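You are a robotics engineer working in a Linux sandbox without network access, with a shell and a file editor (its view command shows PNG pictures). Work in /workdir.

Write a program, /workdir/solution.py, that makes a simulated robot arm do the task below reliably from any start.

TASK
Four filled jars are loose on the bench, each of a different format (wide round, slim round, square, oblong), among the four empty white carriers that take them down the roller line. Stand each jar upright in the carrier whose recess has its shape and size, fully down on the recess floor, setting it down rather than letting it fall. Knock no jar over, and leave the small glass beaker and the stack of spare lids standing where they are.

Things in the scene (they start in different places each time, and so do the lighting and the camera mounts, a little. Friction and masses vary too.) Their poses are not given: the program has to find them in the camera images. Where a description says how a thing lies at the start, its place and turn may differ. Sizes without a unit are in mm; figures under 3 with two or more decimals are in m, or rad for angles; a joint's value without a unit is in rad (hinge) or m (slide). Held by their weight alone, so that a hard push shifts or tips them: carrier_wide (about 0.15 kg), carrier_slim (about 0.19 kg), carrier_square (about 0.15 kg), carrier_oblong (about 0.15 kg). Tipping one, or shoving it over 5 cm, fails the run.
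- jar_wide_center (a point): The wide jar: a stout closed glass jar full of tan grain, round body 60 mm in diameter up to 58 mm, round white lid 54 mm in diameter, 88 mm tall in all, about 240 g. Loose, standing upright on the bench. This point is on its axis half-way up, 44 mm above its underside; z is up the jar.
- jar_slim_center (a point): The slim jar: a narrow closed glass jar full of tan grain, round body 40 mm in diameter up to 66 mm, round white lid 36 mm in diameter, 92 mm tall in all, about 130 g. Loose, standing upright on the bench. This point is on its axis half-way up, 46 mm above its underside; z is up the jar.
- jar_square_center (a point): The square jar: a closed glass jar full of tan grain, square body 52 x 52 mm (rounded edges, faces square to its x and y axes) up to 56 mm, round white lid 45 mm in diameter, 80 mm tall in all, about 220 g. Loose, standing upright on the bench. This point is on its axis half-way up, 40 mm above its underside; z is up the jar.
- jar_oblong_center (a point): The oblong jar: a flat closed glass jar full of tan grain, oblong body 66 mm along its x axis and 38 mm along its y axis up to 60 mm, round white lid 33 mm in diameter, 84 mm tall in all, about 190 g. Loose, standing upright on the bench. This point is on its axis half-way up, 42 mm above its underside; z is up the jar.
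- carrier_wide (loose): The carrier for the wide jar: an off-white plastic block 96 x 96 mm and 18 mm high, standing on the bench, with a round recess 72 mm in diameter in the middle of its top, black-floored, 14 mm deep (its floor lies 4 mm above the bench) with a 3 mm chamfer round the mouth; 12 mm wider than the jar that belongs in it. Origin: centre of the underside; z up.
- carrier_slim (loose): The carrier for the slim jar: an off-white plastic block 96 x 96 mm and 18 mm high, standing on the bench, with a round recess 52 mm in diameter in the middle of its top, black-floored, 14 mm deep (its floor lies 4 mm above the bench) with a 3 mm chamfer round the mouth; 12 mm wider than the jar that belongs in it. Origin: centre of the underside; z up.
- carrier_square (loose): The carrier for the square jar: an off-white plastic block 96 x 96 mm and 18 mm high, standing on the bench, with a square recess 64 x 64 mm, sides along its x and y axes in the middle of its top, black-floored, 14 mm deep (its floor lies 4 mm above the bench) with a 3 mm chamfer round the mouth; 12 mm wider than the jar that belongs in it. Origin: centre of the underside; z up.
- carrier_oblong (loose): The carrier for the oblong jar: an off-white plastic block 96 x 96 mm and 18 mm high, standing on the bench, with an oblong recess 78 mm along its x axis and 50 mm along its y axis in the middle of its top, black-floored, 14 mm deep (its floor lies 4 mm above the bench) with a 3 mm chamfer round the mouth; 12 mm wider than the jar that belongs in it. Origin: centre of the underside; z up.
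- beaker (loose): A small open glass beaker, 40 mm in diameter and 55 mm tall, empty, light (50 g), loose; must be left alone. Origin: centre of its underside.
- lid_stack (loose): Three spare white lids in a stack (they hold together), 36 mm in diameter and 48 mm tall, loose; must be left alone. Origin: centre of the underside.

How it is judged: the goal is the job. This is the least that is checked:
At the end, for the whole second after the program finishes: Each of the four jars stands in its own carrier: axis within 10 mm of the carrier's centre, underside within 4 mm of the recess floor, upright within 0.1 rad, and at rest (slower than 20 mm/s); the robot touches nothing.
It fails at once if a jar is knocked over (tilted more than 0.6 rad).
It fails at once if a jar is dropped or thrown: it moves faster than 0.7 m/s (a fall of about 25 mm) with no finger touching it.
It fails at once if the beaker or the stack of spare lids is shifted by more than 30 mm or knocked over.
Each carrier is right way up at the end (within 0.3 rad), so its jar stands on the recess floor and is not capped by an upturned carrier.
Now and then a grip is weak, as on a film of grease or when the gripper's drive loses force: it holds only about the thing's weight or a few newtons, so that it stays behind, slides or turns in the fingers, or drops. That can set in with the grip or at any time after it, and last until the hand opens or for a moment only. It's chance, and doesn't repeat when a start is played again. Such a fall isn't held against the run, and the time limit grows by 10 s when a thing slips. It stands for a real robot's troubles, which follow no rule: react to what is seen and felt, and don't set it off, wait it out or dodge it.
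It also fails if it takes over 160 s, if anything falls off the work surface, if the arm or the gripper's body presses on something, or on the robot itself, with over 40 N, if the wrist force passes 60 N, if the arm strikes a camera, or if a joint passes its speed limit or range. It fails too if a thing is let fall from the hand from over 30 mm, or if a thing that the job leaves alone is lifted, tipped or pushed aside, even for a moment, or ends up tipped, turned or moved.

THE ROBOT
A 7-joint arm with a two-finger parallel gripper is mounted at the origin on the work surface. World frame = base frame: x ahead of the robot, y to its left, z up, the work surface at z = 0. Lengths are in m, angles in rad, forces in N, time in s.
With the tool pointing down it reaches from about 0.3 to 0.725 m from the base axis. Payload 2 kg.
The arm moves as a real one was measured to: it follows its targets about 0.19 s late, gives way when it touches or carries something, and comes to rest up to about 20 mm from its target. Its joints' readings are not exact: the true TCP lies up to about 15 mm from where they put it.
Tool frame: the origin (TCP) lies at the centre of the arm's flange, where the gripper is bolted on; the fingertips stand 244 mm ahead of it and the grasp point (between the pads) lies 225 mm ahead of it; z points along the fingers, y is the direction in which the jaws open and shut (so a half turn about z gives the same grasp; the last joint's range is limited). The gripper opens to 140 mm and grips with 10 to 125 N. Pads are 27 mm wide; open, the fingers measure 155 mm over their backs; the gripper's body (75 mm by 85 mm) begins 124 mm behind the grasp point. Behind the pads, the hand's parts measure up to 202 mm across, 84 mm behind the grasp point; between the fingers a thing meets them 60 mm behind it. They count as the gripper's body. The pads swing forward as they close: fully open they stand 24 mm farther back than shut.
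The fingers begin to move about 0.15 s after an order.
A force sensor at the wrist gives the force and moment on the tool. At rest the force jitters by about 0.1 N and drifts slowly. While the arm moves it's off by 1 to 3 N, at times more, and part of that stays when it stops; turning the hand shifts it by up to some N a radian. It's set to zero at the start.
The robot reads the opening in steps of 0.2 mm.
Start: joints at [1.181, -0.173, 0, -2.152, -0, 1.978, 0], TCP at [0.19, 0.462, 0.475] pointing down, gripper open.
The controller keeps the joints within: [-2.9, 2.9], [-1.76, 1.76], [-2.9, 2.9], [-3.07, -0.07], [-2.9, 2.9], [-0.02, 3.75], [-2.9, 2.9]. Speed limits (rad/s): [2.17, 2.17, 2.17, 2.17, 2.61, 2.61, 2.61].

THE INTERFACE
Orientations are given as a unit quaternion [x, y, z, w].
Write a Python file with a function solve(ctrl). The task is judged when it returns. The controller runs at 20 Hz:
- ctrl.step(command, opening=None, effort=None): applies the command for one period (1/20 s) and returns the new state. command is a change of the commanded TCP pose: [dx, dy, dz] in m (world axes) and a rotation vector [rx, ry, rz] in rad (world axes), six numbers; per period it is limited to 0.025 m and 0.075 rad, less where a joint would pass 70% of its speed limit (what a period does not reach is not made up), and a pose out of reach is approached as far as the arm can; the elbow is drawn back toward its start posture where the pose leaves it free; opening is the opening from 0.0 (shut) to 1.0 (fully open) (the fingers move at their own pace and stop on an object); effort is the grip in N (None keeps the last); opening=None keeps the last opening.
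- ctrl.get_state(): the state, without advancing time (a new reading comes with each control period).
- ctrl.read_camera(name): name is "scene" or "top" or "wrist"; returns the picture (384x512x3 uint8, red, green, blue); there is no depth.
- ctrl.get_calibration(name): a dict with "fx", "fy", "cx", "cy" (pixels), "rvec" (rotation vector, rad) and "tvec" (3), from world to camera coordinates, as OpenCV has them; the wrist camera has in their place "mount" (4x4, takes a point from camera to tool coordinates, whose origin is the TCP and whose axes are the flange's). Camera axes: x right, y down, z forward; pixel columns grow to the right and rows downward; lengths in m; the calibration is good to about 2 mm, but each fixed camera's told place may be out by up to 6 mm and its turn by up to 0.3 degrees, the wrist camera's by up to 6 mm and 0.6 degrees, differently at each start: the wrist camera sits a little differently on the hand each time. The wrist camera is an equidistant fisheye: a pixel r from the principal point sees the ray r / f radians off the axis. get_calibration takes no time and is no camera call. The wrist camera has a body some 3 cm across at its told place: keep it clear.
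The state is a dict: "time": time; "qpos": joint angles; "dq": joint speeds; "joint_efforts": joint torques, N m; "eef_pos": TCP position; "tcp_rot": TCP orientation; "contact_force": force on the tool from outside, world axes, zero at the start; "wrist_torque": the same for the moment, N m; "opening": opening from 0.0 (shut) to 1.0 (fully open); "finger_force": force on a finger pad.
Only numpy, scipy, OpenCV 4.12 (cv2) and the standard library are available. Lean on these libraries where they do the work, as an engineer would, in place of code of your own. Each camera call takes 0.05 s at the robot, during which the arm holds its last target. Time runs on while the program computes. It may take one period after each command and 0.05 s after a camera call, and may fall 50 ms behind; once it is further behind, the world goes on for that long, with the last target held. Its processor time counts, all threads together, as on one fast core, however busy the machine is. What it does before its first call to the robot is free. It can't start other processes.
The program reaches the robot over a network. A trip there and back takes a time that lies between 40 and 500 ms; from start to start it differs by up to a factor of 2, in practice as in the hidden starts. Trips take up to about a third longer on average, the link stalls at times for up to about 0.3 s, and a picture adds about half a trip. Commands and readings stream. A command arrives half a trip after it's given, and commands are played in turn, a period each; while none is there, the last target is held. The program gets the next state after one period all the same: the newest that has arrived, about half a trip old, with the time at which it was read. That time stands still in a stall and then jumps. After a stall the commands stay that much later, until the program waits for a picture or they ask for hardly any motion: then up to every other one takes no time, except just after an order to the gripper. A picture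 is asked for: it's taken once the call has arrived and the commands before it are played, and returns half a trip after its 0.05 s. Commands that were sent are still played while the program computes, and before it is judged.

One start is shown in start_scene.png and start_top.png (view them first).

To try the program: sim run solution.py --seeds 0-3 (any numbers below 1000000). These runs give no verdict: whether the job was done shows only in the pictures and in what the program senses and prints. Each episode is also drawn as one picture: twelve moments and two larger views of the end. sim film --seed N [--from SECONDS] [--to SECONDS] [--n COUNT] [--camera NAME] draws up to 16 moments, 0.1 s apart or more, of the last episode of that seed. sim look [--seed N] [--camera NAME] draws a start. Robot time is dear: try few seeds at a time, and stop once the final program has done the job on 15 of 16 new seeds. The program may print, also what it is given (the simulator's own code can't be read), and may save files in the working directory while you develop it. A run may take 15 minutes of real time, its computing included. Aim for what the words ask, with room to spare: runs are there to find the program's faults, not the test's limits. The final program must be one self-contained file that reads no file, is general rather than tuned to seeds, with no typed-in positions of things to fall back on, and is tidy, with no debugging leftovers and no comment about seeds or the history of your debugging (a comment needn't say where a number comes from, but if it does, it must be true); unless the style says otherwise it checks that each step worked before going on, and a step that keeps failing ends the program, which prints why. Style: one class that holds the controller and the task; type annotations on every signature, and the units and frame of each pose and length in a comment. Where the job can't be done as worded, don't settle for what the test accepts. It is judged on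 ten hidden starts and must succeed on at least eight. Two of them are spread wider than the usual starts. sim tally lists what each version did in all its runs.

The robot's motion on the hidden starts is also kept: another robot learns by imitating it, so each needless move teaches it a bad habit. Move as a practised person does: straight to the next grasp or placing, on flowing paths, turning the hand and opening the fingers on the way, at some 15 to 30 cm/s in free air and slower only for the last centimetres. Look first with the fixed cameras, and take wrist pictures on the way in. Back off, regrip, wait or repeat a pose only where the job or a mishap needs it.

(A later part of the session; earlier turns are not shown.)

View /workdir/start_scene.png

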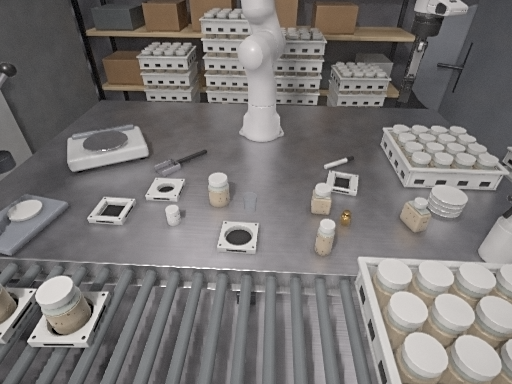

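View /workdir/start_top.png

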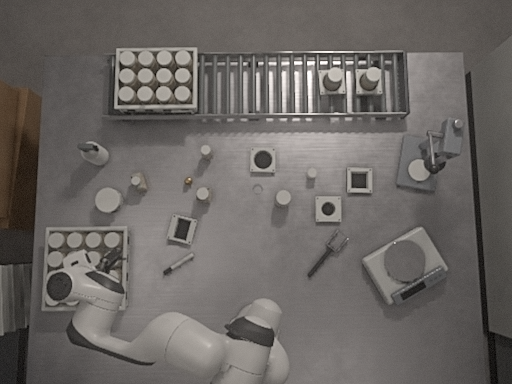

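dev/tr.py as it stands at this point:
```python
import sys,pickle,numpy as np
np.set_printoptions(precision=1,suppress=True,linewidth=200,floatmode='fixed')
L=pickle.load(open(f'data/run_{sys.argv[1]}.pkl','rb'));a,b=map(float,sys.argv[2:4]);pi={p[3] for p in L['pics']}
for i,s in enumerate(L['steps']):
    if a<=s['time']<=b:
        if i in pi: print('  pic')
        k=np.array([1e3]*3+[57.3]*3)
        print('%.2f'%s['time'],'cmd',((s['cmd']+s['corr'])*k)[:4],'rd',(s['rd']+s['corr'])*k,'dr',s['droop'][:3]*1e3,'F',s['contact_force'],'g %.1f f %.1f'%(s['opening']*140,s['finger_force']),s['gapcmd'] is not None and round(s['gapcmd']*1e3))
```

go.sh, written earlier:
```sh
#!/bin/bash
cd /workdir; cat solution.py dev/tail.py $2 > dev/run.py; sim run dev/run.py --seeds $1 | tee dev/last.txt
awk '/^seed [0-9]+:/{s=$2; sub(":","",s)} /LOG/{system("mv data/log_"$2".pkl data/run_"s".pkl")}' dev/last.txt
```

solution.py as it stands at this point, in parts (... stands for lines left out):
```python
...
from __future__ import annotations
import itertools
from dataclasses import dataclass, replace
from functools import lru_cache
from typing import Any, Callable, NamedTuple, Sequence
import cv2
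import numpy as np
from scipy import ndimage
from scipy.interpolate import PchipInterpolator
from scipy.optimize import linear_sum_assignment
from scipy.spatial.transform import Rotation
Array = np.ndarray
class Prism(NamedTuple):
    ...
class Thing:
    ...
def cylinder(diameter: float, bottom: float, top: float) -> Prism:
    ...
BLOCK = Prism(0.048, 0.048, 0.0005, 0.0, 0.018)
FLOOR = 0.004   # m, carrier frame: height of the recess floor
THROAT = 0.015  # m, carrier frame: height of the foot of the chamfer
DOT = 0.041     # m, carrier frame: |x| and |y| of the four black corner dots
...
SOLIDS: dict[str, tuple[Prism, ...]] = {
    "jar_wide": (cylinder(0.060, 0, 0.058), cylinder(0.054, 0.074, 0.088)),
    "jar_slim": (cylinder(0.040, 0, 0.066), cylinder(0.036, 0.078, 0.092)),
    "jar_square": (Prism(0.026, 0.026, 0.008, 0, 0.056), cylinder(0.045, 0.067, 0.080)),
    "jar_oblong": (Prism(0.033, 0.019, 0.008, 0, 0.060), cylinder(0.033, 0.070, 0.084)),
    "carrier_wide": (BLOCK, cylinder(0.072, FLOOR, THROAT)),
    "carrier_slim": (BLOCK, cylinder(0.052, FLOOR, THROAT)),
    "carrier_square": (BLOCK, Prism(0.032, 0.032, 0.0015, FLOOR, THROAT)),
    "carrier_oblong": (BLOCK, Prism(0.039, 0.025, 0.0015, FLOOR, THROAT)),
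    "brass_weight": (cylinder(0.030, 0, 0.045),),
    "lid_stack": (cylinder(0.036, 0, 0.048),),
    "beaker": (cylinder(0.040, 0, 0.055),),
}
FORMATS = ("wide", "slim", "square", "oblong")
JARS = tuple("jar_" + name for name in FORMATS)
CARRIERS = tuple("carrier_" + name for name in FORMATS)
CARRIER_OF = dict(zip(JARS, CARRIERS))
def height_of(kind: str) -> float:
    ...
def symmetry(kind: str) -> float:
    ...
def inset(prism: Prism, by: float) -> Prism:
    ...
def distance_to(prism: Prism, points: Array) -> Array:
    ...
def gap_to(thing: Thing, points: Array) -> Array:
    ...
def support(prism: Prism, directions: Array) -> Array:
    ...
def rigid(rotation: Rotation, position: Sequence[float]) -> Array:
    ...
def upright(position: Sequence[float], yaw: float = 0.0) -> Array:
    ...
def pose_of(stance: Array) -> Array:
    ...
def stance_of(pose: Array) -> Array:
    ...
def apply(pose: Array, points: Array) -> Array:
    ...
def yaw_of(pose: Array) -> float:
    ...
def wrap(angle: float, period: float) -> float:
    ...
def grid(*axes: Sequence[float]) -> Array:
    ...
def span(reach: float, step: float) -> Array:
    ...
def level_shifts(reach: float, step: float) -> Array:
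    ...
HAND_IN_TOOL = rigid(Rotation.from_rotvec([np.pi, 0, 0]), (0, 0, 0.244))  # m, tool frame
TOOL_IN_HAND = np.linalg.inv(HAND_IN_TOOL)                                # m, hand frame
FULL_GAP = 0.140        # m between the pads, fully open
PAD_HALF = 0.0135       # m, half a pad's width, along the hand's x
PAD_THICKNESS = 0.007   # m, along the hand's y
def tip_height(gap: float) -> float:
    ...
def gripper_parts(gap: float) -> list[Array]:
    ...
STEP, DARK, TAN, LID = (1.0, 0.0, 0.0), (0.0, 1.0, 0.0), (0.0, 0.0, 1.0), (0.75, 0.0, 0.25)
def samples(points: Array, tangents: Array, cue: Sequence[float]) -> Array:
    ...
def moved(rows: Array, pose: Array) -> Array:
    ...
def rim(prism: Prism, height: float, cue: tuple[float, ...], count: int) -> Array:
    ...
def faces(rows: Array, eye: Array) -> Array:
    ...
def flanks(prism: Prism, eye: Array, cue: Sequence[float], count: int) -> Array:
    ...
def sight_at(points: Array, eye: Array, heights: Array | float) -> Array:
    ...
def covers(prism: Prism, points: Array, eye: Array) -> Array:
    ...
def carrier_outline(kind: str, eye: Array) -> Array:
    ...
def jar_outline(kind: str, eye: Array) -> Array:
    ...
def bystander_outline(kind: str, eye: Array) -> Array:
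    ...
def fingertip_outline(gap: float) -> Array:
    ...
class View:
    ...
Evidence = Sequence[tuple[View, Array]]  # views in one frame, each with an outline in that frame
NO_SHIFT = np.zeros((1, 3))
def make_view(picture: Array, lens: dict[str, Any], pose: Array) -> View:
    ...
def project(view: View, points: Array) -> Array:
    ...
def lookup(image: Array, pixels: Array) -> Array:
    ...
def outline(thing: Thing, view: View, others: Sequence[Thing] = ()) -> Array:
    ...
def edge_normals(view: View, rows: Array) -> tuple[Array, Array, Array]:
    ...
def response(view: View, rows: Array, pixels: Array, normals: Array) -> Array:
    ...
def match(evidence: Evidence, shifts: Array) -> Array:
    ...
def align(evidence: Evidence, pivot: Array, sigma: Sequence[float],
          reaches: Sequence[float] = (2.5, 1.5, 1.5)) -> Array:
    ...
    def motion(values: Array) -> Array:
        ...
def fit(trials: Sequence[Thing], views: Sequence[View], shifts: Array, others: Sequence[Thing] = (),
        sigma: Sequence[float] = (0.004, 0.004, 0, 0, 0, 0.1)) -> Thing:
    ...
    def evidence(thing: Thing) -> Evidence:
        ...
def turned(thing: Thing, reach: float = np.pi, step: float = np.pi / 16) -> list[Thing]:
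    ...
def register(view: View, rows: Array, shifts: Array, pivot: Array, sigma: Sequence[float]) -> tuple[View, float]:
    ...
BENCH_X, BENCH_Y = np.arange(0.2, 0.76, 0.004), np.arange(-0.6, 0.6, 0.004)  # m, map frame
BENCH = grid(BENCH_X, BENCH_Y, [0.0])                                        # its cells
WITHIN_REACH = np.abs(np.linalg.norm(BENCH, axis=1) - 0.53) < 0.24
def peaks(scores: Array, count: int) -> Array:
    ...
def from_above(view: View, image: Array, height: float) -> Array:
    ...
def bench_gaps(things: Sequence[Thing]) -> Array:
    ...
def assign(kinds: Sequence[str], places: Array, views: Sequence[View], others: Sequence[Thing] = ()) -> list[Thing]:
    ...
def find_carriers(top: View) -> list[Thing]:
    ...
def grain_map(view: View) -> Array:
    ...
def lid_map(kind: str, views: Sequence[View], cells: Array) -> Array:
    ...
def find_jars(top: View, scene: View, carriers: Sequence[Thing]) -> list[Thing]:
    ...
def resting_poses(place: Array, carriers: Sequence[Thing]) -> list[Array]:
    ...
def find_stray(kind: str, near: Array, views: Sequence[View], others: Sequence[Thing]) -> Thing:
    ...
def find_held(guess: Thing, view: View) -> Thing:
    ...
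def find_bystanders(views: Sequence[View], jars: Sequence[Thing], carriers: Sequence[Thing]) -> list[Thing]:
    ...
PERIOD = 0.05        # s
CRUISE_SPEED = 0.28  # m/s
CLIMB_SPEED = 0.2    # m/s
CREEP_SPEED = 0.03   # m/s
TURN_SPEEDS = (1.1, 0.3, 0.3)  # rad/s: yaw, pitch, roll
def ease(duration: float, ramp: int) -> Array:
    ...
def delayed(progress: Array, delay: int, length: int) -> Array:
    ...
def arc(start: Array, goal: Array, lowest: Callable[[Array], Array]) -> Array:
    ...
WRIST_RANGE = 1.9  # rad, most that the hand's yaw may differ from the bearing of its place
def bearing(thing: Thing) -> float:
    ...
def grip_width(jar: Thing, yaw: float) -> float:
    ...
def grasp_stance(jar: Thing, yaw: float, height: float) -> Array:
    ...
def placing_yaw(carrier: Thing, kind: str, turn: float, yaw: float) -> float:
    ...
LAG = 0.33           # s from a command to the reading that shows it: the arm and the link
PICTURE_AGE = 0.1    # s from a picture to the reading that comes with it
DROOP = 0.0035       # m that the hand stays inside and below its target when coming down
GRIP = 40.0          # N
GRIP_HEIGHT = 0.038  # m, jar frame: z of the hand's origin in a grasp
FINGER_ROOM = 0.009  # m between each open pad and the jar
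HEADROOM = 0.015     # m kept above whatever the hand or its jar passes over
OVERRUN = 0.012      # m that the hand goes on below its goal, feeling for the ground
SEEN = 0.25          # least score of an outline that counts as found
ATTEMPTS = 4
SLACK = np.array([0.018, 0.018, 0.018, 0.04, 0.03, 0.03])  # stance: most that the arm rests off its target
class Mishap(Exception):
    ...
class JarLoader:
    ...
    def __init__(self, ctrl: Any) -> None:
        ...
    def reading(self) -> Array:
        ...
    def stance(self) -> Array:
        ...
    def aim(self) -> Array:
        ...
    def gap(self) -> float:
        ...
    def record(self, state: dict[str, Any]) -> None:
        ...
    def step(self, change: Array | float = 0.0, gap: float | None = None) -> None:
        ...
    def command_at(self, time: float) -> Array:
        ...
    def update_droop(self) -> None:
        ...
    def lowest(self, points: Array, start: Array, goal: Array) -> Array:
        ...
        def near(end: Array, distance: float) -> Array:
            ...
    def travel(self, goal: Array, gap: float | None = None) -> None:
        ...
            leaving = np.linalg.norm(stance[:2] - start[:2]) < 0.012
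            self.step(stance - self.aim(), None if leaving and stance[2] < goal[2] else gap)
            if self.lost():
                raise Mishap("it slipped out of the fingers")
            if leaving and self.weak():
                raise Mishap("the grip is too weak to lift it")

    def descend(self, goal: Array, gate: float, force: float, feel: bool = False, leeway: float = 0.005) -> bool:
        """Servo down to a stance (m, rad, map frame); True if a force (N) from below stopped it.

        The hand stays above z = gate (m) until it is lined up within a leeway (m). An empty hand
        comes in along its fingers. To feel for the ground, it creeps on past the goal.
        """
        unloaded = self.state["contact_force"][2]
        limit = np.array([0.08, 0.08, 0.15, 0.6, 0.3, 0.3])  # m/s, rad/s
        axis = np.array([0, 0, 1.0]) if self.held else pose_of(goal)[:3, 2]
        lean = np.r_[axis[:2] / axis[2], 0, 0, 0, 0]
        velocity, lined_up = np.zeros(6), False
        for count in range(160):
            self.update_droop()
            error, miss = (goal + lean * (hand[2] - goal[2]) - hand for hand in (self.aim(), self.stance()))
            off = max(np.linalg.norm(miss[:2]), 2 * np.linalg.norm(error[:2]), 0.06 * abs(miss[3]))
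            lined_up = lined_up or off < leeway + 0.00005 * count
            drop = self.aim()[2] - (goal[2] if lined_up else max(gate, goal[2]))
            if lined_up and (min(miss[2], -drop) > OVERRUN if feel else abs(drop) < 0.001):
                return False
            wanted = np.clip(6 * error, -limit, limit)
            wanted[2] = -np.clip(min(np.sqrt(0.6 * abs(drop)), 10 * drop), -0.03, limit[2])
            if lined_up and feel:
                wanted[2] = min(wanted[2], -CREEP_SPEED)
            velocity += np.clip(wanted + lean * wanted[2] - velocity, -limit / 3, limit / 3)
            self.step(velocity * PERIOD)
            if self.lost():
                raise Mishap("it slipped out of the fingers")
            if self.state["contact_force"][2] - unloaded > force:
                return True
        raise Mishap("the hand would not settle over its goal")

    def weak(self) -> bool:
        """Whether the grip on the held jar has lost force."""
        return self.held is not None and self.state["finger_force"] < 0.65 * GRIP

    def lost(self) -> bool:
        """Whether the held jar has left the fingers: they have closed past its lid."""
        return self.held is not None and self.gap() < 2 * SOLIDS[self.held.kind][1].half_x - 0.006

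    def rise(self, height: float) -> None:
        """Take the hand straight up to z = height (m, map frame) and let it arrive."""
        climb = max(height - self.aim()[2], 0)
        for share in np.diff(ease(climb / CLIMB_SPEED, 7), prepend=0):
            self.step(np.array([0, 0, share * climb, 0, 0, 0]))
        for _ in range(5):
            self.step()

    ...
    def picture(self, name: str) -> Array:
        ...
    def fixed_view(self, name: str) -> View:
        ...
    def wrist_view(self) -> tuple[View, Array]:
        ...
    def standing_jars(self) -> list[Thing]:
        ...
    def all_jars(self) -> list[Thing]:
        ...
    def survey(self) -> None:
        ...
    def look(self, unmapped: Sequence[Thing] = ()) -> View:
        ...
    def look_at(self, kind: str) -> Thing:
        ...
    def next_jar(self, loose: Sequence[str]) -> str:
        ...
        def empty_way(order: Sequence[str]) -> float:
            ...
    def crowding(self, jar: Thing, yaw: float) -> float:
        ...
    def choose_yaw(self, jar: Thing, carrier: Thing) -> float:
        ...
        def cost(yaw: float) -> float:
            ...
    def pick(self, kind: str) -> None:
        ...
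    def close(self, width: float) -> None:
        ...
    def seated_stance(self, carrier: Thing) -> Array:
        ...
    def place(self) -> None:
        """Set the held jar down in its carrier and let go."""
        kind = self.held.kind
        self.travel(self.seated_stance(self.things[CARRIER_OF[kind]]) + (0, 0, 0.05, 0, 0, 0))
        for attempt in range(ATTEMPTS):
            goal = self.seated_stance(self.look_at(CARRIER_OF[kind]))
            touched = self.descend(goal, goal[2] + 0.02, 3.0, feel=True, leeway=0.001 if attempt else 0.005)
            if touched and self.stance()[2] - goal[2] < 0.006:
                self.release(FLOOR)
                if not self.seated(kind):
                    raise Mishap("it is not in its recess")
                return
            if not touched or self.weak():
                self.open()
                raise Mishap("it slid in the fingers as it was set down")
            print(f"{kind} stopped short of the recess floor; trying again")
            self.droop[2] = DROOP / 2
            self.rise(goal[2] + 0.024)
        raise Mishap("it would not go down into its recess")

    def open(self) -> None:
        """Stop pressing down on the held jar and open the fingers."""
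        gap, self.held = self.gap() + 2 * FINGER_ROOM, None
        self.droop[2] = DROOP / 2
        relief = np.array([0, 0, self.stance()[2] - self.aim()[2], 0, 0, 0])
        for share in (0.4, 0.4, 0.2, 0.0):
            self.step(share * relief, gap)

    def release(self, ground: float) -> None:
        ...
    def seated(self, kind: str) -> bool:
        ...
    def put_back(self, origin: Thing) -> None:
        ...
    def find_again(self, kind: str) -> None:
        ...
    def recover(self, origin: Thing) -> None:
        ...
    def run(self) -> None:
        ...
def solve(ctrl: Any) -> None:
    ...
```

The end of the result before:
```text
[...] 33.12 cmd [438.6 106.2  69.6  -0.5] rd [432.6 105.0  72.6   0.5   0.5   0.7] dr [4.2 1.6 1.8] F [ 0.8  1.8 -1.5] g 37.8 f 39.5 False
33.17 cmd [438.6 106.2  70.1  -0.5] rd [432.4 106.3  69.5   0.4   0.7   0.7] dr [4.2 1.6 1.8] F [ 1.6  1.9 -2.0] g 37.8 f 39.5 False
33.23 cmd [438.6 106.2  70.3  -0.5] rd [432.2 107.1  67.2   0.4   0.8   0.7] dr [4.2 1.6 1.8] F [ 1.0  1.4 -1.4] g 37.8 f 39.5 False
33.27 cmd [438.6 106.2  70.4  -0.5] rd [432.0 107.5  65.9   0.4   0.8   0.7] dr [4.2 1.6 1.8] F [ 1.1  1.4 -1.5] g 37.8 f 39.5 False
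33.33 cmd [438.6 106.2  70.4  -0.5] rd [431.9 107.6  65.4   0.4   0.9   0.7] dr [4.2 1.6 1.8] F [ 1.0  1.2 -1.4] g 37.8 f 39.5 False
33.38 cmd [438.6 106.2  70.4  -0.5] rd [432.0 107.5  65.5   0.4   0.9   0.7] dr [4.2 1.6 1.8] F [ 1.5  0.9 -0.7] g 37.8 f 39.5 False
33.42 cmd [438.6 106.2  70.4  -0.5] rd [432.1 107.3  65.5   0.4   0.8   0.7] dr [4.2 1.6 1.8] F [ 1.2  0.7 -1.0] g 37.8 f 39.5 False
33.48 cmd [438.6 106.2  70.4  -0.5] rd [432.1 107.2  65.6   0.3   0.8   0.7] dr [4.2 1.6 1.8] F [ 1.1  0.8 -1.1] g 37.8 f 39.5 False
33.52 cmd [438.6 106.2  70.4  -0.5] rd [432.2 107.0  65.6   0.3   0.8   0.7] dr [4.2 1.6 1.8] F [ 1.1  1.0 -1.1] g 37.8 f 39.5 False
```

```bash
cd /workdir && python3 - <<'E'
s=open('solution.py').read()
def rep(a,b):
    global s
    assert s.count(a)==1,a
    s=s.replace(a,b)
rep('''feel: bool = False, leeway: float = 0.005) -> bool:''','''feel: bool = False, learn: bool = True) -> bool:''')
rep('''        The hand stays above z = gate (m) until it is lined up within a leeway (m). An empty hand
        comes in along its fingers. To feel for the ground, it creeps on past the goal.
        """
        unloaded = self.state["contact_force"][2]
''','''        The hand stays above z = gate (m) until it is lined up. An empty hand comes in along its
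        fingers. To feel for the ground, it creeps on past the goal. Unless it is to learn the
        droop on the way, it relies on the droop as it stands.
        """
        upthrust = [self.state["contact_force"][2]]  # N; the first readings are those of free air
''')
rep('''            self.update_droop()
''','''            if learn:
                self.update_droop()
''')
rep('''            off = max(np.linalg.norm(miss[:2]), 2 * np.linalg.norm(error[:2]), 0.06 * abs(miss[3]))
            lined_up = lined_up or off < leeway + 0.00005 * count
''','''            off = max(np.linalg.norm(miss[:2]), 0.06 * abs(miss[3])) if learn else 0.0
            lined_up = lined_up or max(off, 2 * np.linalg.norm(error[:2])) < 0.005 + 0.00005 * count
''')
rep('''            if self.state["contact_force"][2] - unloaded > force:
''','''            upthrust.append(self.state["contact_force"][2])
            if upthrust[-1] - np.median(upthrust[:8]) > force:
''')
rep('''    def rise(self, height: float) -> None:
        """Take the hand straight up to z = height (m, map frame) and let it arrive."""
''','''    def rise(self, height: float, settle: int = 5) -> None:
        """Take the hand straight up to z = height (m, map frame), and give it some periods to arrive."""
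''')
rep('''        for _ in range(5):
            self.step()
''','''        for _ in range(settle):
            self.step()
''')
rep('''        """Set the held jar down in its carrier and let go."""
''','''        """Set the held jar down in its carrier and let go.

        If it lands on the rim, the hand lifts it and comes down again, shifted by what it missed by.
        """
''')
rep('''            touched = self.descend(goal, goal[2] + 0.02, 3.0, feel=True, leeway=0.001 if attempt else 0.005)
''','''            if attempt:
                self.droop[:2] = (self.command - self.reading())[:2]
                self.rise(goal[2] + 0.045, settle=0)
            touched = self.descend(goal, goal[2] + (0.04 if attempt else 0.02), 3.0, feel=True, learn=not attempt)
''')
rep('''            self.droop[2] = DROOP / 2
            self.rise(goal[2] + 0.024)
''','')
open('solution.py','w').write(s)
E
dev/go.sh 12-13 dev/rim.py | grep -v 'look jar'
```

```text
seed 12: ran (53.5 s, 1.26 s of it while the program computed)
  peaks (forces smoothed over 0.04 s; joint_speed as a share of its limit): {'wrist_N': 14.73, 'joint_speed': 0.51}
  printed:
       descend 1.06s False [ 0.4 -0.8 24.8] [ 0.5  0.2 -0.6]
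    8.8 look carrier_square 0.89 moved [ 0.8 -0. ] 1.0 corr [-4.5 15.2 -8. ] [1.  0.6 1.6] held 0.64 [ -1.1   0.  -40.4] [ -0.6  -0.4 -45.5] [-0.2  0.3 -0. ] gap 49.9
    OFFSET 12.0
       descend 1.15s True [ 2.6  1.7 11.8] [-0.3  0.6  0.6]
    jar_square stopped short of the recess floor; trying again
    10.2 look carrier_square 0.90 moved [0.1 0. ] 0.2 corr [-4.  14.5 -6.6] [1.1 0.6 1.6] held 0.56 [ -0.6  -0.4 -45.5] [  0.7  -0.4 -46.4] [-0.5 -0.3 -0. ] gap 49.9
       descend 0.80s True [-7.3  1.9 12. ] [1.2 0.6 0.8]
    jar_square stopped short of the recess floor; trying again
    11.7 look carrier_square 0.94 moved [ 0.2 -0.1] -0.1 corr [-3.8 14.9 -6.6] [1.1 0.7 1.6] held 0.62 [  0.7  -0.4 -46.4] [ -0.   -0.4 -46. ] [-0.6  0.1 -0. ] gap 49.9
       descend 1.00s True [ 2.5 -2.4 -0.7] [1.7 0.8 0.8]
    jar_square seated at 13.7 s, 1.9 mm off centre
       descend 1.05s False [-1.4  0.6 26.9] [-0.2  0.4  0.6]
    20.1 look carrier_slim 0.90 moved [0.2 0.1] 0.7 corr [-8.7 10.5 -6.7] [1.1 1.  0.6] held 0.59 [  1.2  -0.  -40. ] [  3.8   0.3 -43.1] [ 0.   0.2 -0.1] gap 37.8
    OFFSET 9.0
       descend 1.00s True [ 0.5  1.4 10.5] [-0.3  1.   0.6]
    jar_slim stopped short of the recess floor; trying again
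    21.4 look carrier_slim 0.93 moved [ 0.1 -0.1] -0.1 corr [-8.4  8.9 -6.3] [1.1 1.1 0.4] held 0.62 [  3.8   0.3 -43.1] [  3.3   0.4 -42.4] [ 0.   0.4 -0.1] gap 37.8
       descend 1.10s True [ 1.6 -4.1 -1.9] [ 0.5  0.7 -0.4]
    jar_slim seated at 23.4 s, 5.7 mm off centre
       descend 1.10s False [-0.  -0.7 25.4] [-0.   0.4 -0.1]
    30.7 look carrier_oblong 0.96 moved [0.3 0.2] -0.4 corr [-7.6 12.2 -7.2] [1.2 1.1 1.1] held 0.47 [  0.7   0.  -39.2] [  1.2   0.1 -34.2] [ 0.5  0.6 -0.1] gap 36.5
    OFFSET 11.5
       descend 1.46s True [-0.7 -0.8 11.7] [0.1 0.8 0.8]
    jar_oblong stopped short of the recess floor; trying again
    32.4 look carrier_oblong 0.98 moved [0.1 0.1] 0.1 corr [-6.4 11.9 -6.8] [1.1 1.2 1.1] held 0.47 [  1.2   0.1 -34.2] [  1.7   0.2 -33.9] [ 0.6  0.2 -0.1] gap 36.5
       descend 1.15s True [ 4.7 -2.6 -1. ] [-0.3  1.   0. ]
    jar_oblong seated at 34.6 s, 6.0 mm off centre
       descend 0.85s False [ 0.3 -1.7 22.3] [-0.3  1.1 -0.5]
    38.67 WEAK True 10.7 58.8
    jar_wide at 38.7 s: the grip is too weak to lift it
       descend 1.20s False [ -0.6   1.7 -13.3] [-0.3  0.3  0.1]
    jar_wide: it is not where it was set down
       descend 0.85s False [-0.7 -0.8 19.8] [0.3 0.5 0.6]
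    48.5 look carrier_wide 0.94 moved [-0.  -0.2] -0.5 corr [-10.2   5.9  -7.9] [1.4 0.9 0.8] held 0.50 [ -0.7   0.  -39.6] [  0.6   0.5 -38.5] [ 0.  -0.3  0. ] gap 57.7
    OFFSET 8.9
       descend 1.75s True [ 2.2 -1.2 -0.8] [-0.1  0.4 -1. ]
    jar_wide seated at 50.7 s, 6.0 mm off centre
    All four jars stand in their carriers.
    LOG 4920dde4
seed 13: ran (30.61 s, 0.62 s of it while the program computed)
  peaks (forces smoothed over 0.04 s; joint_speed as a share of its limit): {'wrist_N': 13.76, 'joint_speed': 0.39}
  printed:
       descend 1.30s False [-1.5 -0.7 24.4] [-0.3 -0.  -0.6]
    6.9 look carrier_oblong 0.74 moved [ 3. -0.] 0.3 corr [ 3.5 13.9 -3.6] [ 1.  -0.1  0.1] held 0.65 [  2.4   0.  -39. ] [  4.3   0.4 -42.9] [-90.3   0.2   0. ] gap 64.1
    OFFSET 9.9
       descend 0.70s True [ 0.2 -0.5 13.7] [-0.5  0.5 -1. ]
    jar_oblong stopped short of the recess floor; trying again
    7.8 look carrier_oblong 0.74 moved [-1.3 -0.3] 0.5 corr [ 3.7 13.1 -4.2] [1.1 0.1 0.4] held 0.67 [  4.3   0.4 -42.9] [  4.2   0.4 -42. ] [-90.6   0.1  -0. ] gap 64.1
       descend 0.95s True [-3.6  3.5  2.9] [-0.4  1.2 -0.2]
    jar_oblong seated at 9.8 s, 7.3 mm off centre
       descend 1.00s False [-2.9  3.  22.8] [-2.   0.6 -0. ]
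    16.8 look carrier_square 0.84 moved [ 0.  -0.1] 0.3 corr [ 9.5 16.9 -7.1] [ 1.1 -0.3  0.7] held 0.57 [  1.6  -0.  -39.8] [  3.1   0.6 -38.9] [ 0.  -0.2 -0. ] gap 50.2
    OFFSET 8.9
       descend 1.60s True [3.1 3.1 0.2] [-0.2  0.5  0.9]
    jar_square seated at 18.8 s, 4.8 mm off centre
       descend 0.84s False [ 1.5  1.1 24.4] [0.3 0.3 1. ]
    25.4 look carrier_slim 0.89 moved [0.  0.3] 0.4 corr [  4.6  12.  -13.1] [1.1 0.1 0.5] held 0.51 [ -1.    0.  -40.6] [  0.    0.8 -42.4] [-0.   0.3  0. ] gap 37.8
    OFFSET 10.6
       descend 1.25s True [0.6 2.5 4.4] [-0.2  0.7  0.6]
    jar_slim at 27.0 s: it is not in its recess
    aceback (most recent call last):
      File "/workdir/dev/run.py", line 1154, in solve
        try: d.run()
             ~~~~~^^
      File "/workdir/dev/run.py", line 1104, in run
        self.recover(origin)
        ~~~~~~~~~~~~^^^^^^^^
      File "/workdir/dev/run.py", line 1086, in recover
        self.find_again(origin.kind)
        ~~~~~~~~~~~~~~~^^^^^^^^^^^^^
      File "/workdir/dev/run.py", line 1150, in find_again
        try: return super().find_again(*a,**k)
                    ~~~~~~~~~~~~~~~~~~^^^^^^^^
      File "/workdir/dev/run.py", line 1071, in find_again
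        raise Mishap(f"{kind} is not standing near the hand; it has probably fallen over")
    program.Mishap: jar_slim is not standing near the hand; it has probably fallen over
    
    LOG 5f496512
seed 12 drawn, picture: /workdir/pics/film_40_12.png
seed 13 drawn, picture: /workdir/pics/film_40_13.png
2 run
```

```bash
cd /workdir && export OMP_NUM_THREADS=1; python3 dev/tr.py 13 24.7 26.0 | cut -c1-110; python3 dev/tr.py 12 37.9 41.2; cat dev/show.py; python3 - <<'E'
import pickle,numpy as np
z=[]
for n in range(0,11):
    L=pickle.load(open(f'data/run_{n}.pkl','rb'))
    for s in L['steps']:
        if 'goal' in s and s['held']: z.append(((s['rd']+s['corr']-s['goal'])[2]*1e3).round(1))
print(sorted(map(float,z)))
E
```

```text
24.72 cmd [439.5  97.3 101.2   0.1] rd [479.4  43.0 150.0   1.5   1.7   0.1] dr [3.4 0.8 3.5] F [ 1.4  0.3 -1.
24.77 cmd [439.5  97.3  99.1   0.1] rd [472.1  54.3 149.8   1.5   1.7   0.1] dr [3.4 0.8 3.5] F [ 0.9  1.4 -1.
24.82 cmd [439.5  97.3  98.3   0.1] rd [465.3  64.9 149.2   1.6   1.6   0.0] dr [3.4 0.8 3.5] F [ 0.7  1.3 -0.
24.87 cmd [439.5  97.3  98.1   0.1] rd [459.1  74.3 147.7   1.6   1.5  -0.1] dr [3.4 0.8 3.5] F [0.5 2.0 0.6] 
  pic
25.40 cmd [434.9  94.5  91.3  -0.0] rd [427.9  90.6  91.4   1.3   1.0  -0.8] dr [3.6 0.9 3.0] F [ 0.7  1.0 -1.
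25.45 cmd [436.9  97.2  86.3  -0.1] rd [428.2  90.5  90.9   1.2   1.0  -0.8] dr [3.8 1.1 2.9] F [ 1.3  1.1 -1.
25.50 cmd [438.3 100.3  81.2  -0.2] rd [428.5  90.4  90.9   1.2   0.9  -0.7] dr [3.9 1.2 2.9] F [ 1.1  0.7 -0.
25.55 cmd [439.4 102.5  77.0  -0.3] rd [428.8  90.4  90.9   1.2   0.9  -0.7] dr [4.0 1.4 2.9] F [ 1.2  0.8 -1.
25.60 cmd [440.1 104.1  73.6  -0.4] rd [429.3  90.5  91.0   1.2   0.8  -0.7] dr [4.1 1.5 2.9] F [ 1.1  0.7 -1.
25.65 cmd [440.6 105.2  71.4  -0.5] rd [430.3  91.0  90.9   1.2   0.7  -0.7] dr [4.1 1.6 2.9] F [ 1.1 -0.1 -0.
25.70 cmd [441.0 106.1  70.3  -0.6] rd [431.9  92.2  90.0   1.1   0.4  -0.6] dr [4.1 1.6 2.8] F [ 1.3  0.6 -0.
25.75 cmd [441.2 106.6  69.7  -0.6] rd [433.4  94.1  88.0   1.0   0.2  -0.5] dr [4.1 1.7 2.8] F [1.4 0.4 0.0] 
25.80 cmd [441.4 107.1  69.4  -0.7] rd [434.5  96.4  84.9   0.9   0.1  -0.4] dr [4.1 1.8 2.8] F [ 1.2  0.4 -0.
25.85 cmd [441.5 107.4  69.3  -0.7] rd [435.2  98.8  81.3   0.8   0.1  -0.3] dr [4.1 1.9 2.7] F [ 1.4  1.3 -0.
25.90 cmd [441.6 107.7  69.1  -0.8] rd [435.5 101.0  77.5   0.8   0.2  -0.2] dr [4.1 1.9 2.6] F [ 0.8  1.3 -1.
25.95 cmd [441.7 107.9  69.0  -0.8] rd [435.6 102.9  74.1   0.7   0.3  -0.1] dr [4.2 2.0 2.5] F [ 1.4  1.5 -1.
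26.00 cmd [441.8 108.0  66.4  -0.9] rd [435.5 104.3  71.2   0.6   0.4  -0.0] dr [4.3 2.1 2.3] F [ 1.2  1.4 -1.
37.92 cmd [ 512.0 -277.4   40.7   -9.2] rd [ 508.0 -278.2   60.3  -10.1    1.1   -0.5] dr [ 4.2 -0.6  1.8] F [ 0.1  0.3 -1.2] g 78.0 f 0.0 False
37.97 cmd [ 512.0 -277.4   40.7   -9.2] rd [ 507.9 -278.1   54.1  -10.1    1.1   -0.5] dr [ 4.2 -0.5  1.8] F [-0.4  1.0 -0.4] g 78.0 f 0.0 74
38.02 cmd [ 512.0 -277.4   40.7   -9.2] rd [ 507.8 -278.1   48.9  -10.0    1.2   -0.5] dr [ 4.2 -0.5  1.8] F [-0.2  0.4 -1.0] g 78.0 f 0.0 69
38.07 cmd [ 512.0 -277.4   40.7   -9.2] rd [ 507.7 -278.1   44.8  -10.0    1.2   -0.5] dr [ 4.2 -0.5  1.8] F [-0.6  0.4 -0.6] g 78.0 f 0.0 65
38.12 cmd [ 512.0 -277.4   40.7   -9.2] rd [ 507.7 -278.0   41.7   -9.9    1.2   -0.5] dr [ 4.2 -0.5  1.8] F [-0.4  1.1 -0.6] g 78.0 f 0.0 60
38.17 cmd [ 512.0 -277.4   40.7   -9.2] rd [ 507.8 -277.9   39.8   -9.9    1.2   -0.5] dr [ 4.2 -0.5  1.8] F [-0.2  0.6 -0.6] g 78.0 f 0.0 56
38.22 cmd [ 512.0 -277.4   40.7   -9.2] rd [ 508.0 -277.9   38.8   -9.9    1.2   -0.5] dr [ 4.2 -0.5  1.8] F [-0.1  0.5 -0.5] g 73.9 f 0.0 0
38.27 cmd [ 512.0 -277.4   40.7   -9.2] rd [ 508.1 -277.8   38.6   -9.9    1.2   -0.4] dr [ 4.2 -0.5  1.8] F [-0.4  0.6 -0.2] g 69.5 f 0.0 0
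38.32 cmd [ 512.0 -277.4   40.7   -9.2] rd [ 508.4 -277.8   38.7   -9.9    1.1   -0.4] dr [ 4.2 -0.5  1.8] F [-0.3  0.7 -0.0] g 65.2 f 0.0 0
38.37 cmd [ 512.0 -277.4   40.7   -9.2] rd [ 508.8 -277.5   38.7   -9.9    1.1   -0.4] dr [ 4.2 -0.5  1.8] F [0.2 1.3 0.8] g 60.9 f 0.0 0
38.42 cmd [ 512.0 -277.4   40.7   -9.2] rd [ 509.4 -277.8   39.4   -9.9    1.0   -0.4] dr [ 4.2 -0.5  1.8] F [ 0.4 -0.1  0.2] g 57.5 f 39.8 0
38.47 cmd [ 512.0 -277.4   41.1   -9.2] rd [ 509.5 -278.0   39.3  -10.0    0.9   -0.4] dr [2.7 2.2 3.5] F [-0.7  0.8 -1.8] g 57.5 f 40.3 False
38.52 cmd [ 512.0 -277.4   42.6   -9.2] rd [ 509.4 -277.9   39.2  -10.0    0.9   -0.4] dr [2.7 2.2 3.5] F [-0.5  0.6  2.9] g 57.5 f 40.7 False
38.57 cmd [ 512.0 -277.4   46.1   -9.2] rd [ 509.4 -277.9   39.1  -10.0    0.9   -0.3] dr [2.7 2.2 3.5] F [-0.6  0.8  1.6] g 57.5 f 38.5 False
38.62 cmd [ 512.0 -277.4   51.9   -9.2] rd [ 509.4 -277.8   39.1  -10.0    0.9   -0.3] dr [2.7 2.2 3.5] F [-1.0  0.5  2.5] g 57.5 f 38.6 False
38.67 cmd [ 512.0 -277.4   59.7   -9.2] rd [ 509.4 -277.8   39.0  -10.0    0.9   -0.3] dr [2.7 2.2 3.5] F [-0.8  0.6 -0.4] g 58.8 f 10.7 False
38.72 cmd [ 511.6 -276.5   59.5   -9.1] rd [ 509.4 -277.7   39.0  -10.0    0.9   -0.2] dr [2.7 2.0 3.2] F [-0.8  0.4  0.6] g 59.1 f 8.0 False
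38.77 cmd [ 511.2 -276.0   56.9   -9.1] rd [ 509.4 -277.8   39.0  -10.0    0.9   -0.2] dr [2.7 1.9 3.1] F [-0.7  0.3  0.0] g 59.1 f 7.7 False
38.82 cmd [ 511.0 -275.6   54.0   -9.0] rd [ 509.5 -277.8   39.2  -10.0    0.8   -0.2] dr [2.7 1.7 3.0] F [-0.8  0.3 -1.2] g 59.1 f 7.6 False
38.87 cmd [ 510.8 -275.4   52.5   -8.9] rd [ 510.1 -277.9   40.3  -10.1    0.7   -0.2] dr [2.7 1.6 3.1] F [-0.8 -0.2 -1.1] g 59.1 f 7.4 False
38.92 cmd [ 510.7 -275.3   51.0   -8.8] rd [ 511.1 -278.1   42.3  -10.0    0.5   -0.3] dr [2.6 1.5 3.1] F [-1.0 -0.0 -0.7] g 59.1 f 7.1 False
38.97 cmd [ 510.5 -275.3   49.5   -8.8] rd [ 512.2 -278.2   44.5  -10.0    0.3   -0.4] dr [2.5 1.5 3.2] F [-0.6  0.3 -0.1] g 59.1 f 6.7 False
39.02 cmd [ 510.3 -275.2   48.0   -8.7] rd [ 513.1 -278.3   46.2  -10.0    0.2   -0.4] dr [2.2 1.4 3.5] F [-0.2 -0.2  0.3] g 59.1 f 6.4 False
39.07 cmd [ 510.1 -275.2   46.5   -8.6] rd [ 513.6 -278.2   47.0  -10.0    0.1   -0.4] dr [1.9 1.5 4.9] F [-0.3  0.3  0.3] g 59.1 f 6.3 False
39.12 cmd [ 509.8 -275.1   45.0   -8.6] rd [ 513.7 -278.1   47.0  -10.0    0.1   -0.4] dr [1.5 1.5 5.0] F [-0.1  0.1  0.7] g 59.1 f 6.4 False
39.17 cmd [ 509.5 -275.1   43.5   -8.5] rd [ 513.7 -278.0   47.0  -10.0    0.1   -0.4] dr [1.1 1.6 5.0] F [-0.2  0.0  0.8] g 59.1 f 6.4 False
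39.22 cmd [ 509.2 -275.0   42.0   -8.5] rd [ 513.7 -278.0   47.0   -9.9    0.0   -0.3] dr [0.8 1.7 5.0] F [-0.0  0.0  1.0] g 58.8 f 7.0 False
39.27 cmd [ 508.9 -274.9   40.5   -8.4] rd [ 513.6 -277.9   46.9   -9.9    0.0   -0.3] dr [0.4 1.8 4.9] F [ 0.1 -0.2  1.2] g 58.8 f 7.6 False
39.32 cmd [ 508.6 -274.9   39.0   -8.4] rd [ 513.4 -277.8   46.7   -9.8    0.1   -0.3] dr [0.1 1.9 4.8] F [ 0.4 -0.5  1.2] g 58.8 f 7.7 False
39.37 cmd [ 508.2 -274.8   37.5   -8.3] rd [ 512.9 -277.5   46.2   -9.8    0.1   -0.2] dr [-0.2  1.9  4.6] F [ 0.2 -0.3  1.0] g 58.8 f 7.8 False
39.42 cmd [ 508.0 -274.7   36.0   -8.3] rd [ 512.2 -277.1   45.6   -9.8    0.2   -0.2] dr [-0.4  2.0  4.4] F [ 0.4 -0.2  1.3] g 58.8 f 7.9 False
39.47 cmd [ 507.7 -274.7   34.5   -8.2] rd [ 511.4 -276.6   44.8   -9.7    0.2   -0.1] dr [-0.6  2.0  4.2] F [ 0.1 -0.4  1.4] g 58.8 f 8.0 False
39.52 cmd [ 507.5 -274.7   33.0   -8.2] rd [ 510.6 -276.2   43.9   -9.7    0.3   -0.0] dr [-0.7  1.9  4.0] F [0.2 0.2 1.2] g 58.8 f 8.2 False
39.57 cmd [ 507.3 -274.7   31.5   -8.2] rd [ 509.9 -275.8   42.9   -9.6    0.3   -0.0] dr [-0.8  1.9  3.7] F [-0.2  0.1  0.9] g 58.8 f 8.4 False
39.62 cmd [ 507.2 -274.7   30.0   -8.1] rd [ 509.2 -275.5   41.7   -9.6    0.3    0.0] dr [-0.8  1.8  3.4] F [ 0.0 -0.3  1.2] g 58.8 f 8.7 False
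39.67 cmd [ 507.1 -274.8   28.5   -8.1] rd [ 508.7 -275.3   40.5   -9.5    0.3    0.0] dr [-0.8  1.7  3.2] F [-0.0 -0.2  1.1] g 58.8 f 8.9 False
39.72 cmd [ 507.0 -274.8   27.0   -8.1] rd [ 508.2 -275.2   39.1   -9.5    0.3    0.1] dr [-0.8  1.6  2.9] F [-0.3 -0.3  1.4] g 58.8 f 9.2 False
39.77 cmd [ 507.0 -274.9   25.5   -8.1] rd [ 507.8 -275.1   37.7   -9.5    0.3    0.1] dr [-0.7  1.5  2.6] F [-0.2 -0.3  1.4] g 58.8 f 9.5 False
39.82 cmd [ 507.0 -275.0   24.0   -8.0] rd [ 507.4 -275.0   36.2   -9.4    0.3    0.1] dr [-0.7  1.4  2.4] F [-0.2 -0.3  1.1] g 58.8 f 9.8 False
39.87 cmd [ 507.0 -275.1   22.5   -8.0] rd [ 507.1 -274.9   34.7   -9.4    0.3    0.1] dr [-0.6  1.3  2.1] F [-0.1 -0.1  1.0] g 59.1 f 8.0 False
39.92 cmd [ 507.0 -275.1   28.1   -8.0] rd [ 506.8 -274.8   33.1   -9.4    0.3    0.1] dr [-0.6  1.2  1.8] F [-0.2 -0.0  0.9] g 59.1 f 7.8 77
39.97 cmd [ 507.0 -275.1   33.7   -8.0] rd [ 506.6 -274.7   31.5   -9.4    0.3    0.1] dr [-0.6  1.2  1.8] F [-0.5  0.1  1.0] g 59.1 f 7.7 77
40.02 cmd [ 507.0 -275.1   36.5   -8.0] rd [ 506.5 -274.7   29.9   -9.4    0.3    0.1] dr [-0.6  1.2  1.8] F [0.1 0.1 0.7] g 59.1 f 7.7 77
40.07 cmd [ 507.0 -275.1   36.5   -8.0] rd [ 506.4 -274.6   28.3   -9.3    0.4    0.1] dr [-0.6  1.2  1.8] F [-0.4  0.0  0.5] g 59.1 f 7.7 77
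  pic
40.33 cmd [ 528.1 -278.9   46.3   -8.0] rd [ 528.4 -277.1   37.8   -9.2    0.3    0.3] dr [-0.6  1.2  1.8] F [-0.7  0.5 -0.1] g 77.1 f 0.0 78
40.38 cmd [ 528.1 -278.9   46.3   -8.0] rd [ 528.7 -276.8   38.0   -9.2    0.3    0.3] dr [-0.6  1.2  1.8] F [-0.3  0.4 -0.0] g 77.1 f 0.0 78
40.42 cmd [ 528.1 -278.9   46.3   -8.0] rd [ 528.8 -276.7   38.2   -9.1    0.2    0.3] dr [-0.6  1.2  1.8] F [-0.5  0.6 -0.2] g 77.1 f 0.0 78
40.48 cmd [ 528.1 -278.9   46.3   -8.0] rd [ 528.9 -276.6   38.3   -9.1    0.2    0.3] dr [-0.6  1.2  1.8] F [-0.5  0.2 -0.3] g 77.1 f 0.0 78
40.52 cmd [ 528.1 -278.9   46.6   -8.0] rd [ 529.0 -276.6   38.3   -9.1    0.2    0.3] dr [-0.6  1.2  1.8] F [-0.3  0.4 -0.1] g 77.1 f 0.0 False
40.58 cmd [ 528.1 -278.9   48.2   -8.0] rd [ 528.9 -276.6   38.3   -9.1    0.2    0.3] dr [-0.6  1.2  1.8] F [-0.4  0.3 -0.2] g 78.0 f 0.0 False
40.62 cmd [ 528.1 -278.9   51.8   -8.0] rd [ 529.0 -276.6   38.3   -9.1    0.2    0.3] dr [-0.6  1.2  1.8] F [-0.6  0.4  0.0] g 78.0 f 0.0 False
40.67 cmd [ 528.1 -278.9   57.8   -8.0] rd [ 528.9 -276.6   38.3   -9.1    0.2    0.3] dr [-0.6  1.2  1.8] F [-0.6  0.4 -0.2] g 78.0 f 0.0 False
40.73 cmd [ 528.1 -278.9   65.8   -8.0] rd [ 529.0 -276.6   38.3   -9.2    0.2    0.3] dr [-0.6  1.2  1.8] F [-0.5  0.3 -0.2] g 78.0 f 0.0 False
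40.77 cmd [ 528.1 -278.9   75.0   -8.0] rd [ 529.0 -276.6   38.5   -9.2    0.2    0.3] dr [-0.6  1.2  1.8] F [-0.6  0.4 -0.3] g 78.0 f 0.0 False
40.83 cmd [ 528.1 -278.9   84.6   -8.0] rd [ 529.3 -276.7   39.0   -9.2    0.1    0.3] dr [-0.6  1.2  1.8] F [-0.8  0.6 -1.0] g 78.0 f 0.0 False
40.88 cmd [ 528.1 -278.9   94.2   -8.0] rd [ 530.0 -277.0   40.4   -9.2    0.0    0.3] dr [-0.6  1.2  1.8] F [-0.4  1.0 -1.5] g 78.0 f 0.0 False
40.92 cmd [ 528.1 -278.9  103.8   -8.0] rd [ 531.1 -277.5   43.1   -9.2   -0.2    0.2] dr [-0.6  1.2  1.8] F [-1.0  0.7 -1.2] g 78.0 f 0.0 False
40.98 cmd [ 528.1 -278.9  113.4   -8.0] rd [ 532.0 -277.7   47.4   -9.2   -0.3    0.1] dr [-0.6  1.2  1.8] F [-0.3  0.7 -1.4] g 78.0 f 0.0 False
41.02 cmd [ 528.1 -278.9  123.0   -8.0] rd [ 532.7 -277.7   53.6   -9.2   -0.4    0.2] dr [-0.6  1.2  1.8] F [ 0.2  1.0 -1.1] g 78.0 f 0.0 False
41.08 cmd [ 528.1 -278.9  132.2   -8.0] rd [ 533.4 -277.7   61.6   -9.2   -0.5    0.2] dr [-0.6  1.2  1.8] F [ 0.1  0.8 -1.2] g 78.0 f 0.0 False
41.12 cmd [ 528.1 -278.9  140.3   -8.0] rd [ 534.2 -277.8   71.0   -9.1   -0.5    0.2] dr [-0.6  1.2  1.8] F [-0.1  0.4 -0.5] g 78.0 f 0.0 False
41.17 cmd [ 528.1 -278.9  146.3   -8.0] rd [ 534.9 -277.8   81.3   -9.1   -0.6    0.2] dr [-0.6  1.2  1.8] F [ 0.1  0.8 -0.7] g 78.0 f 0.0 False
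import sys,pickle;sys.path.insert(0,'.')
from solution import *
def draw(im,v,things,k,others=()):
    im=cv2.resize(im[...,::-1],None,fx=k,fy=k,interpolation=cv2.INTER_CUBIC)
    cs,_=cv2.findContours(cv2.resize(v.clear,None,fx=k,fy=k),cv2.RETR_LIST,cv2.CHAIN_APPROX_NONE);cv2.drawContours(im,cs,-1,(255,255,0),1)
    for t in things:
        rows=outline(t,v,others)
        if not len(rows): continue
        p=(project(v,rows[:,:3])+.5)*k-.5
        for q,r in zip(p,rows): cv2.circle(im,(int(q[0]*8),int(q[1]*8)),9,(0,255,0) if r[7] else (255,0,0) if r[8]>.5 else (0,0,255),-1,shift=3)
    return im
def load(L,l):
    im=L['pics'][l['pic']][1];v=make_view(im,L['cal']['wrist'],l['cam'])
    for part in gripper_parts(l['gap']): cv2.fillConvexPoly(v.clear, cv2.convexHull(project(v, part).astype(np.int32)), 0)
    return im,v
if __name__=='__main__':
    L=pickle.load(open(f'data/run_{sys.argv[1]}.pkl','rb'));out=[]
    for l in L['looks']:
        im,v=load(L,l);H=pose_of(l['rd']+l['corr']);v.pose=H@v.pose
        T=[Thing(k,p) for k,(p,s) in l['things'].items()]+([Thing(l['held'][0],H@l['held'][1])] if l['held'] else [])
        out.append(draw(im,v,T,2,T)[200:700,180:860])
    out+=[out[0]*0]*(-len(out)%3)
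    cv2.imwrite('pics/w.png',np.vstack([np.hstack(out[i:i+3]) for i in range(0,len(out),3)]))
[-12.8, -9.2, -7.5, -5.2, -4.9, -4.6, -4.4, -4.3, -4.1, -3.6, -3.5, -3.4, -3.3, -3.1, -2.6, -2.6, -2.5, -2.4, -2.4, -2.3, -2.2, -2.1, -2.1, -1.9, -1.9, -1.6, -1.5, -1.4, -1.2, -1.2, -1.2, -1.1, -1.0, -0.9, -0.8, -0.6, -0.4, -0.4, -0.2, 0.0, 0.6, 0.7, 1.0, 1.2, 1.2, 2.1, 2.9, 3.1, 9.1, 10.7, 10.8]
```

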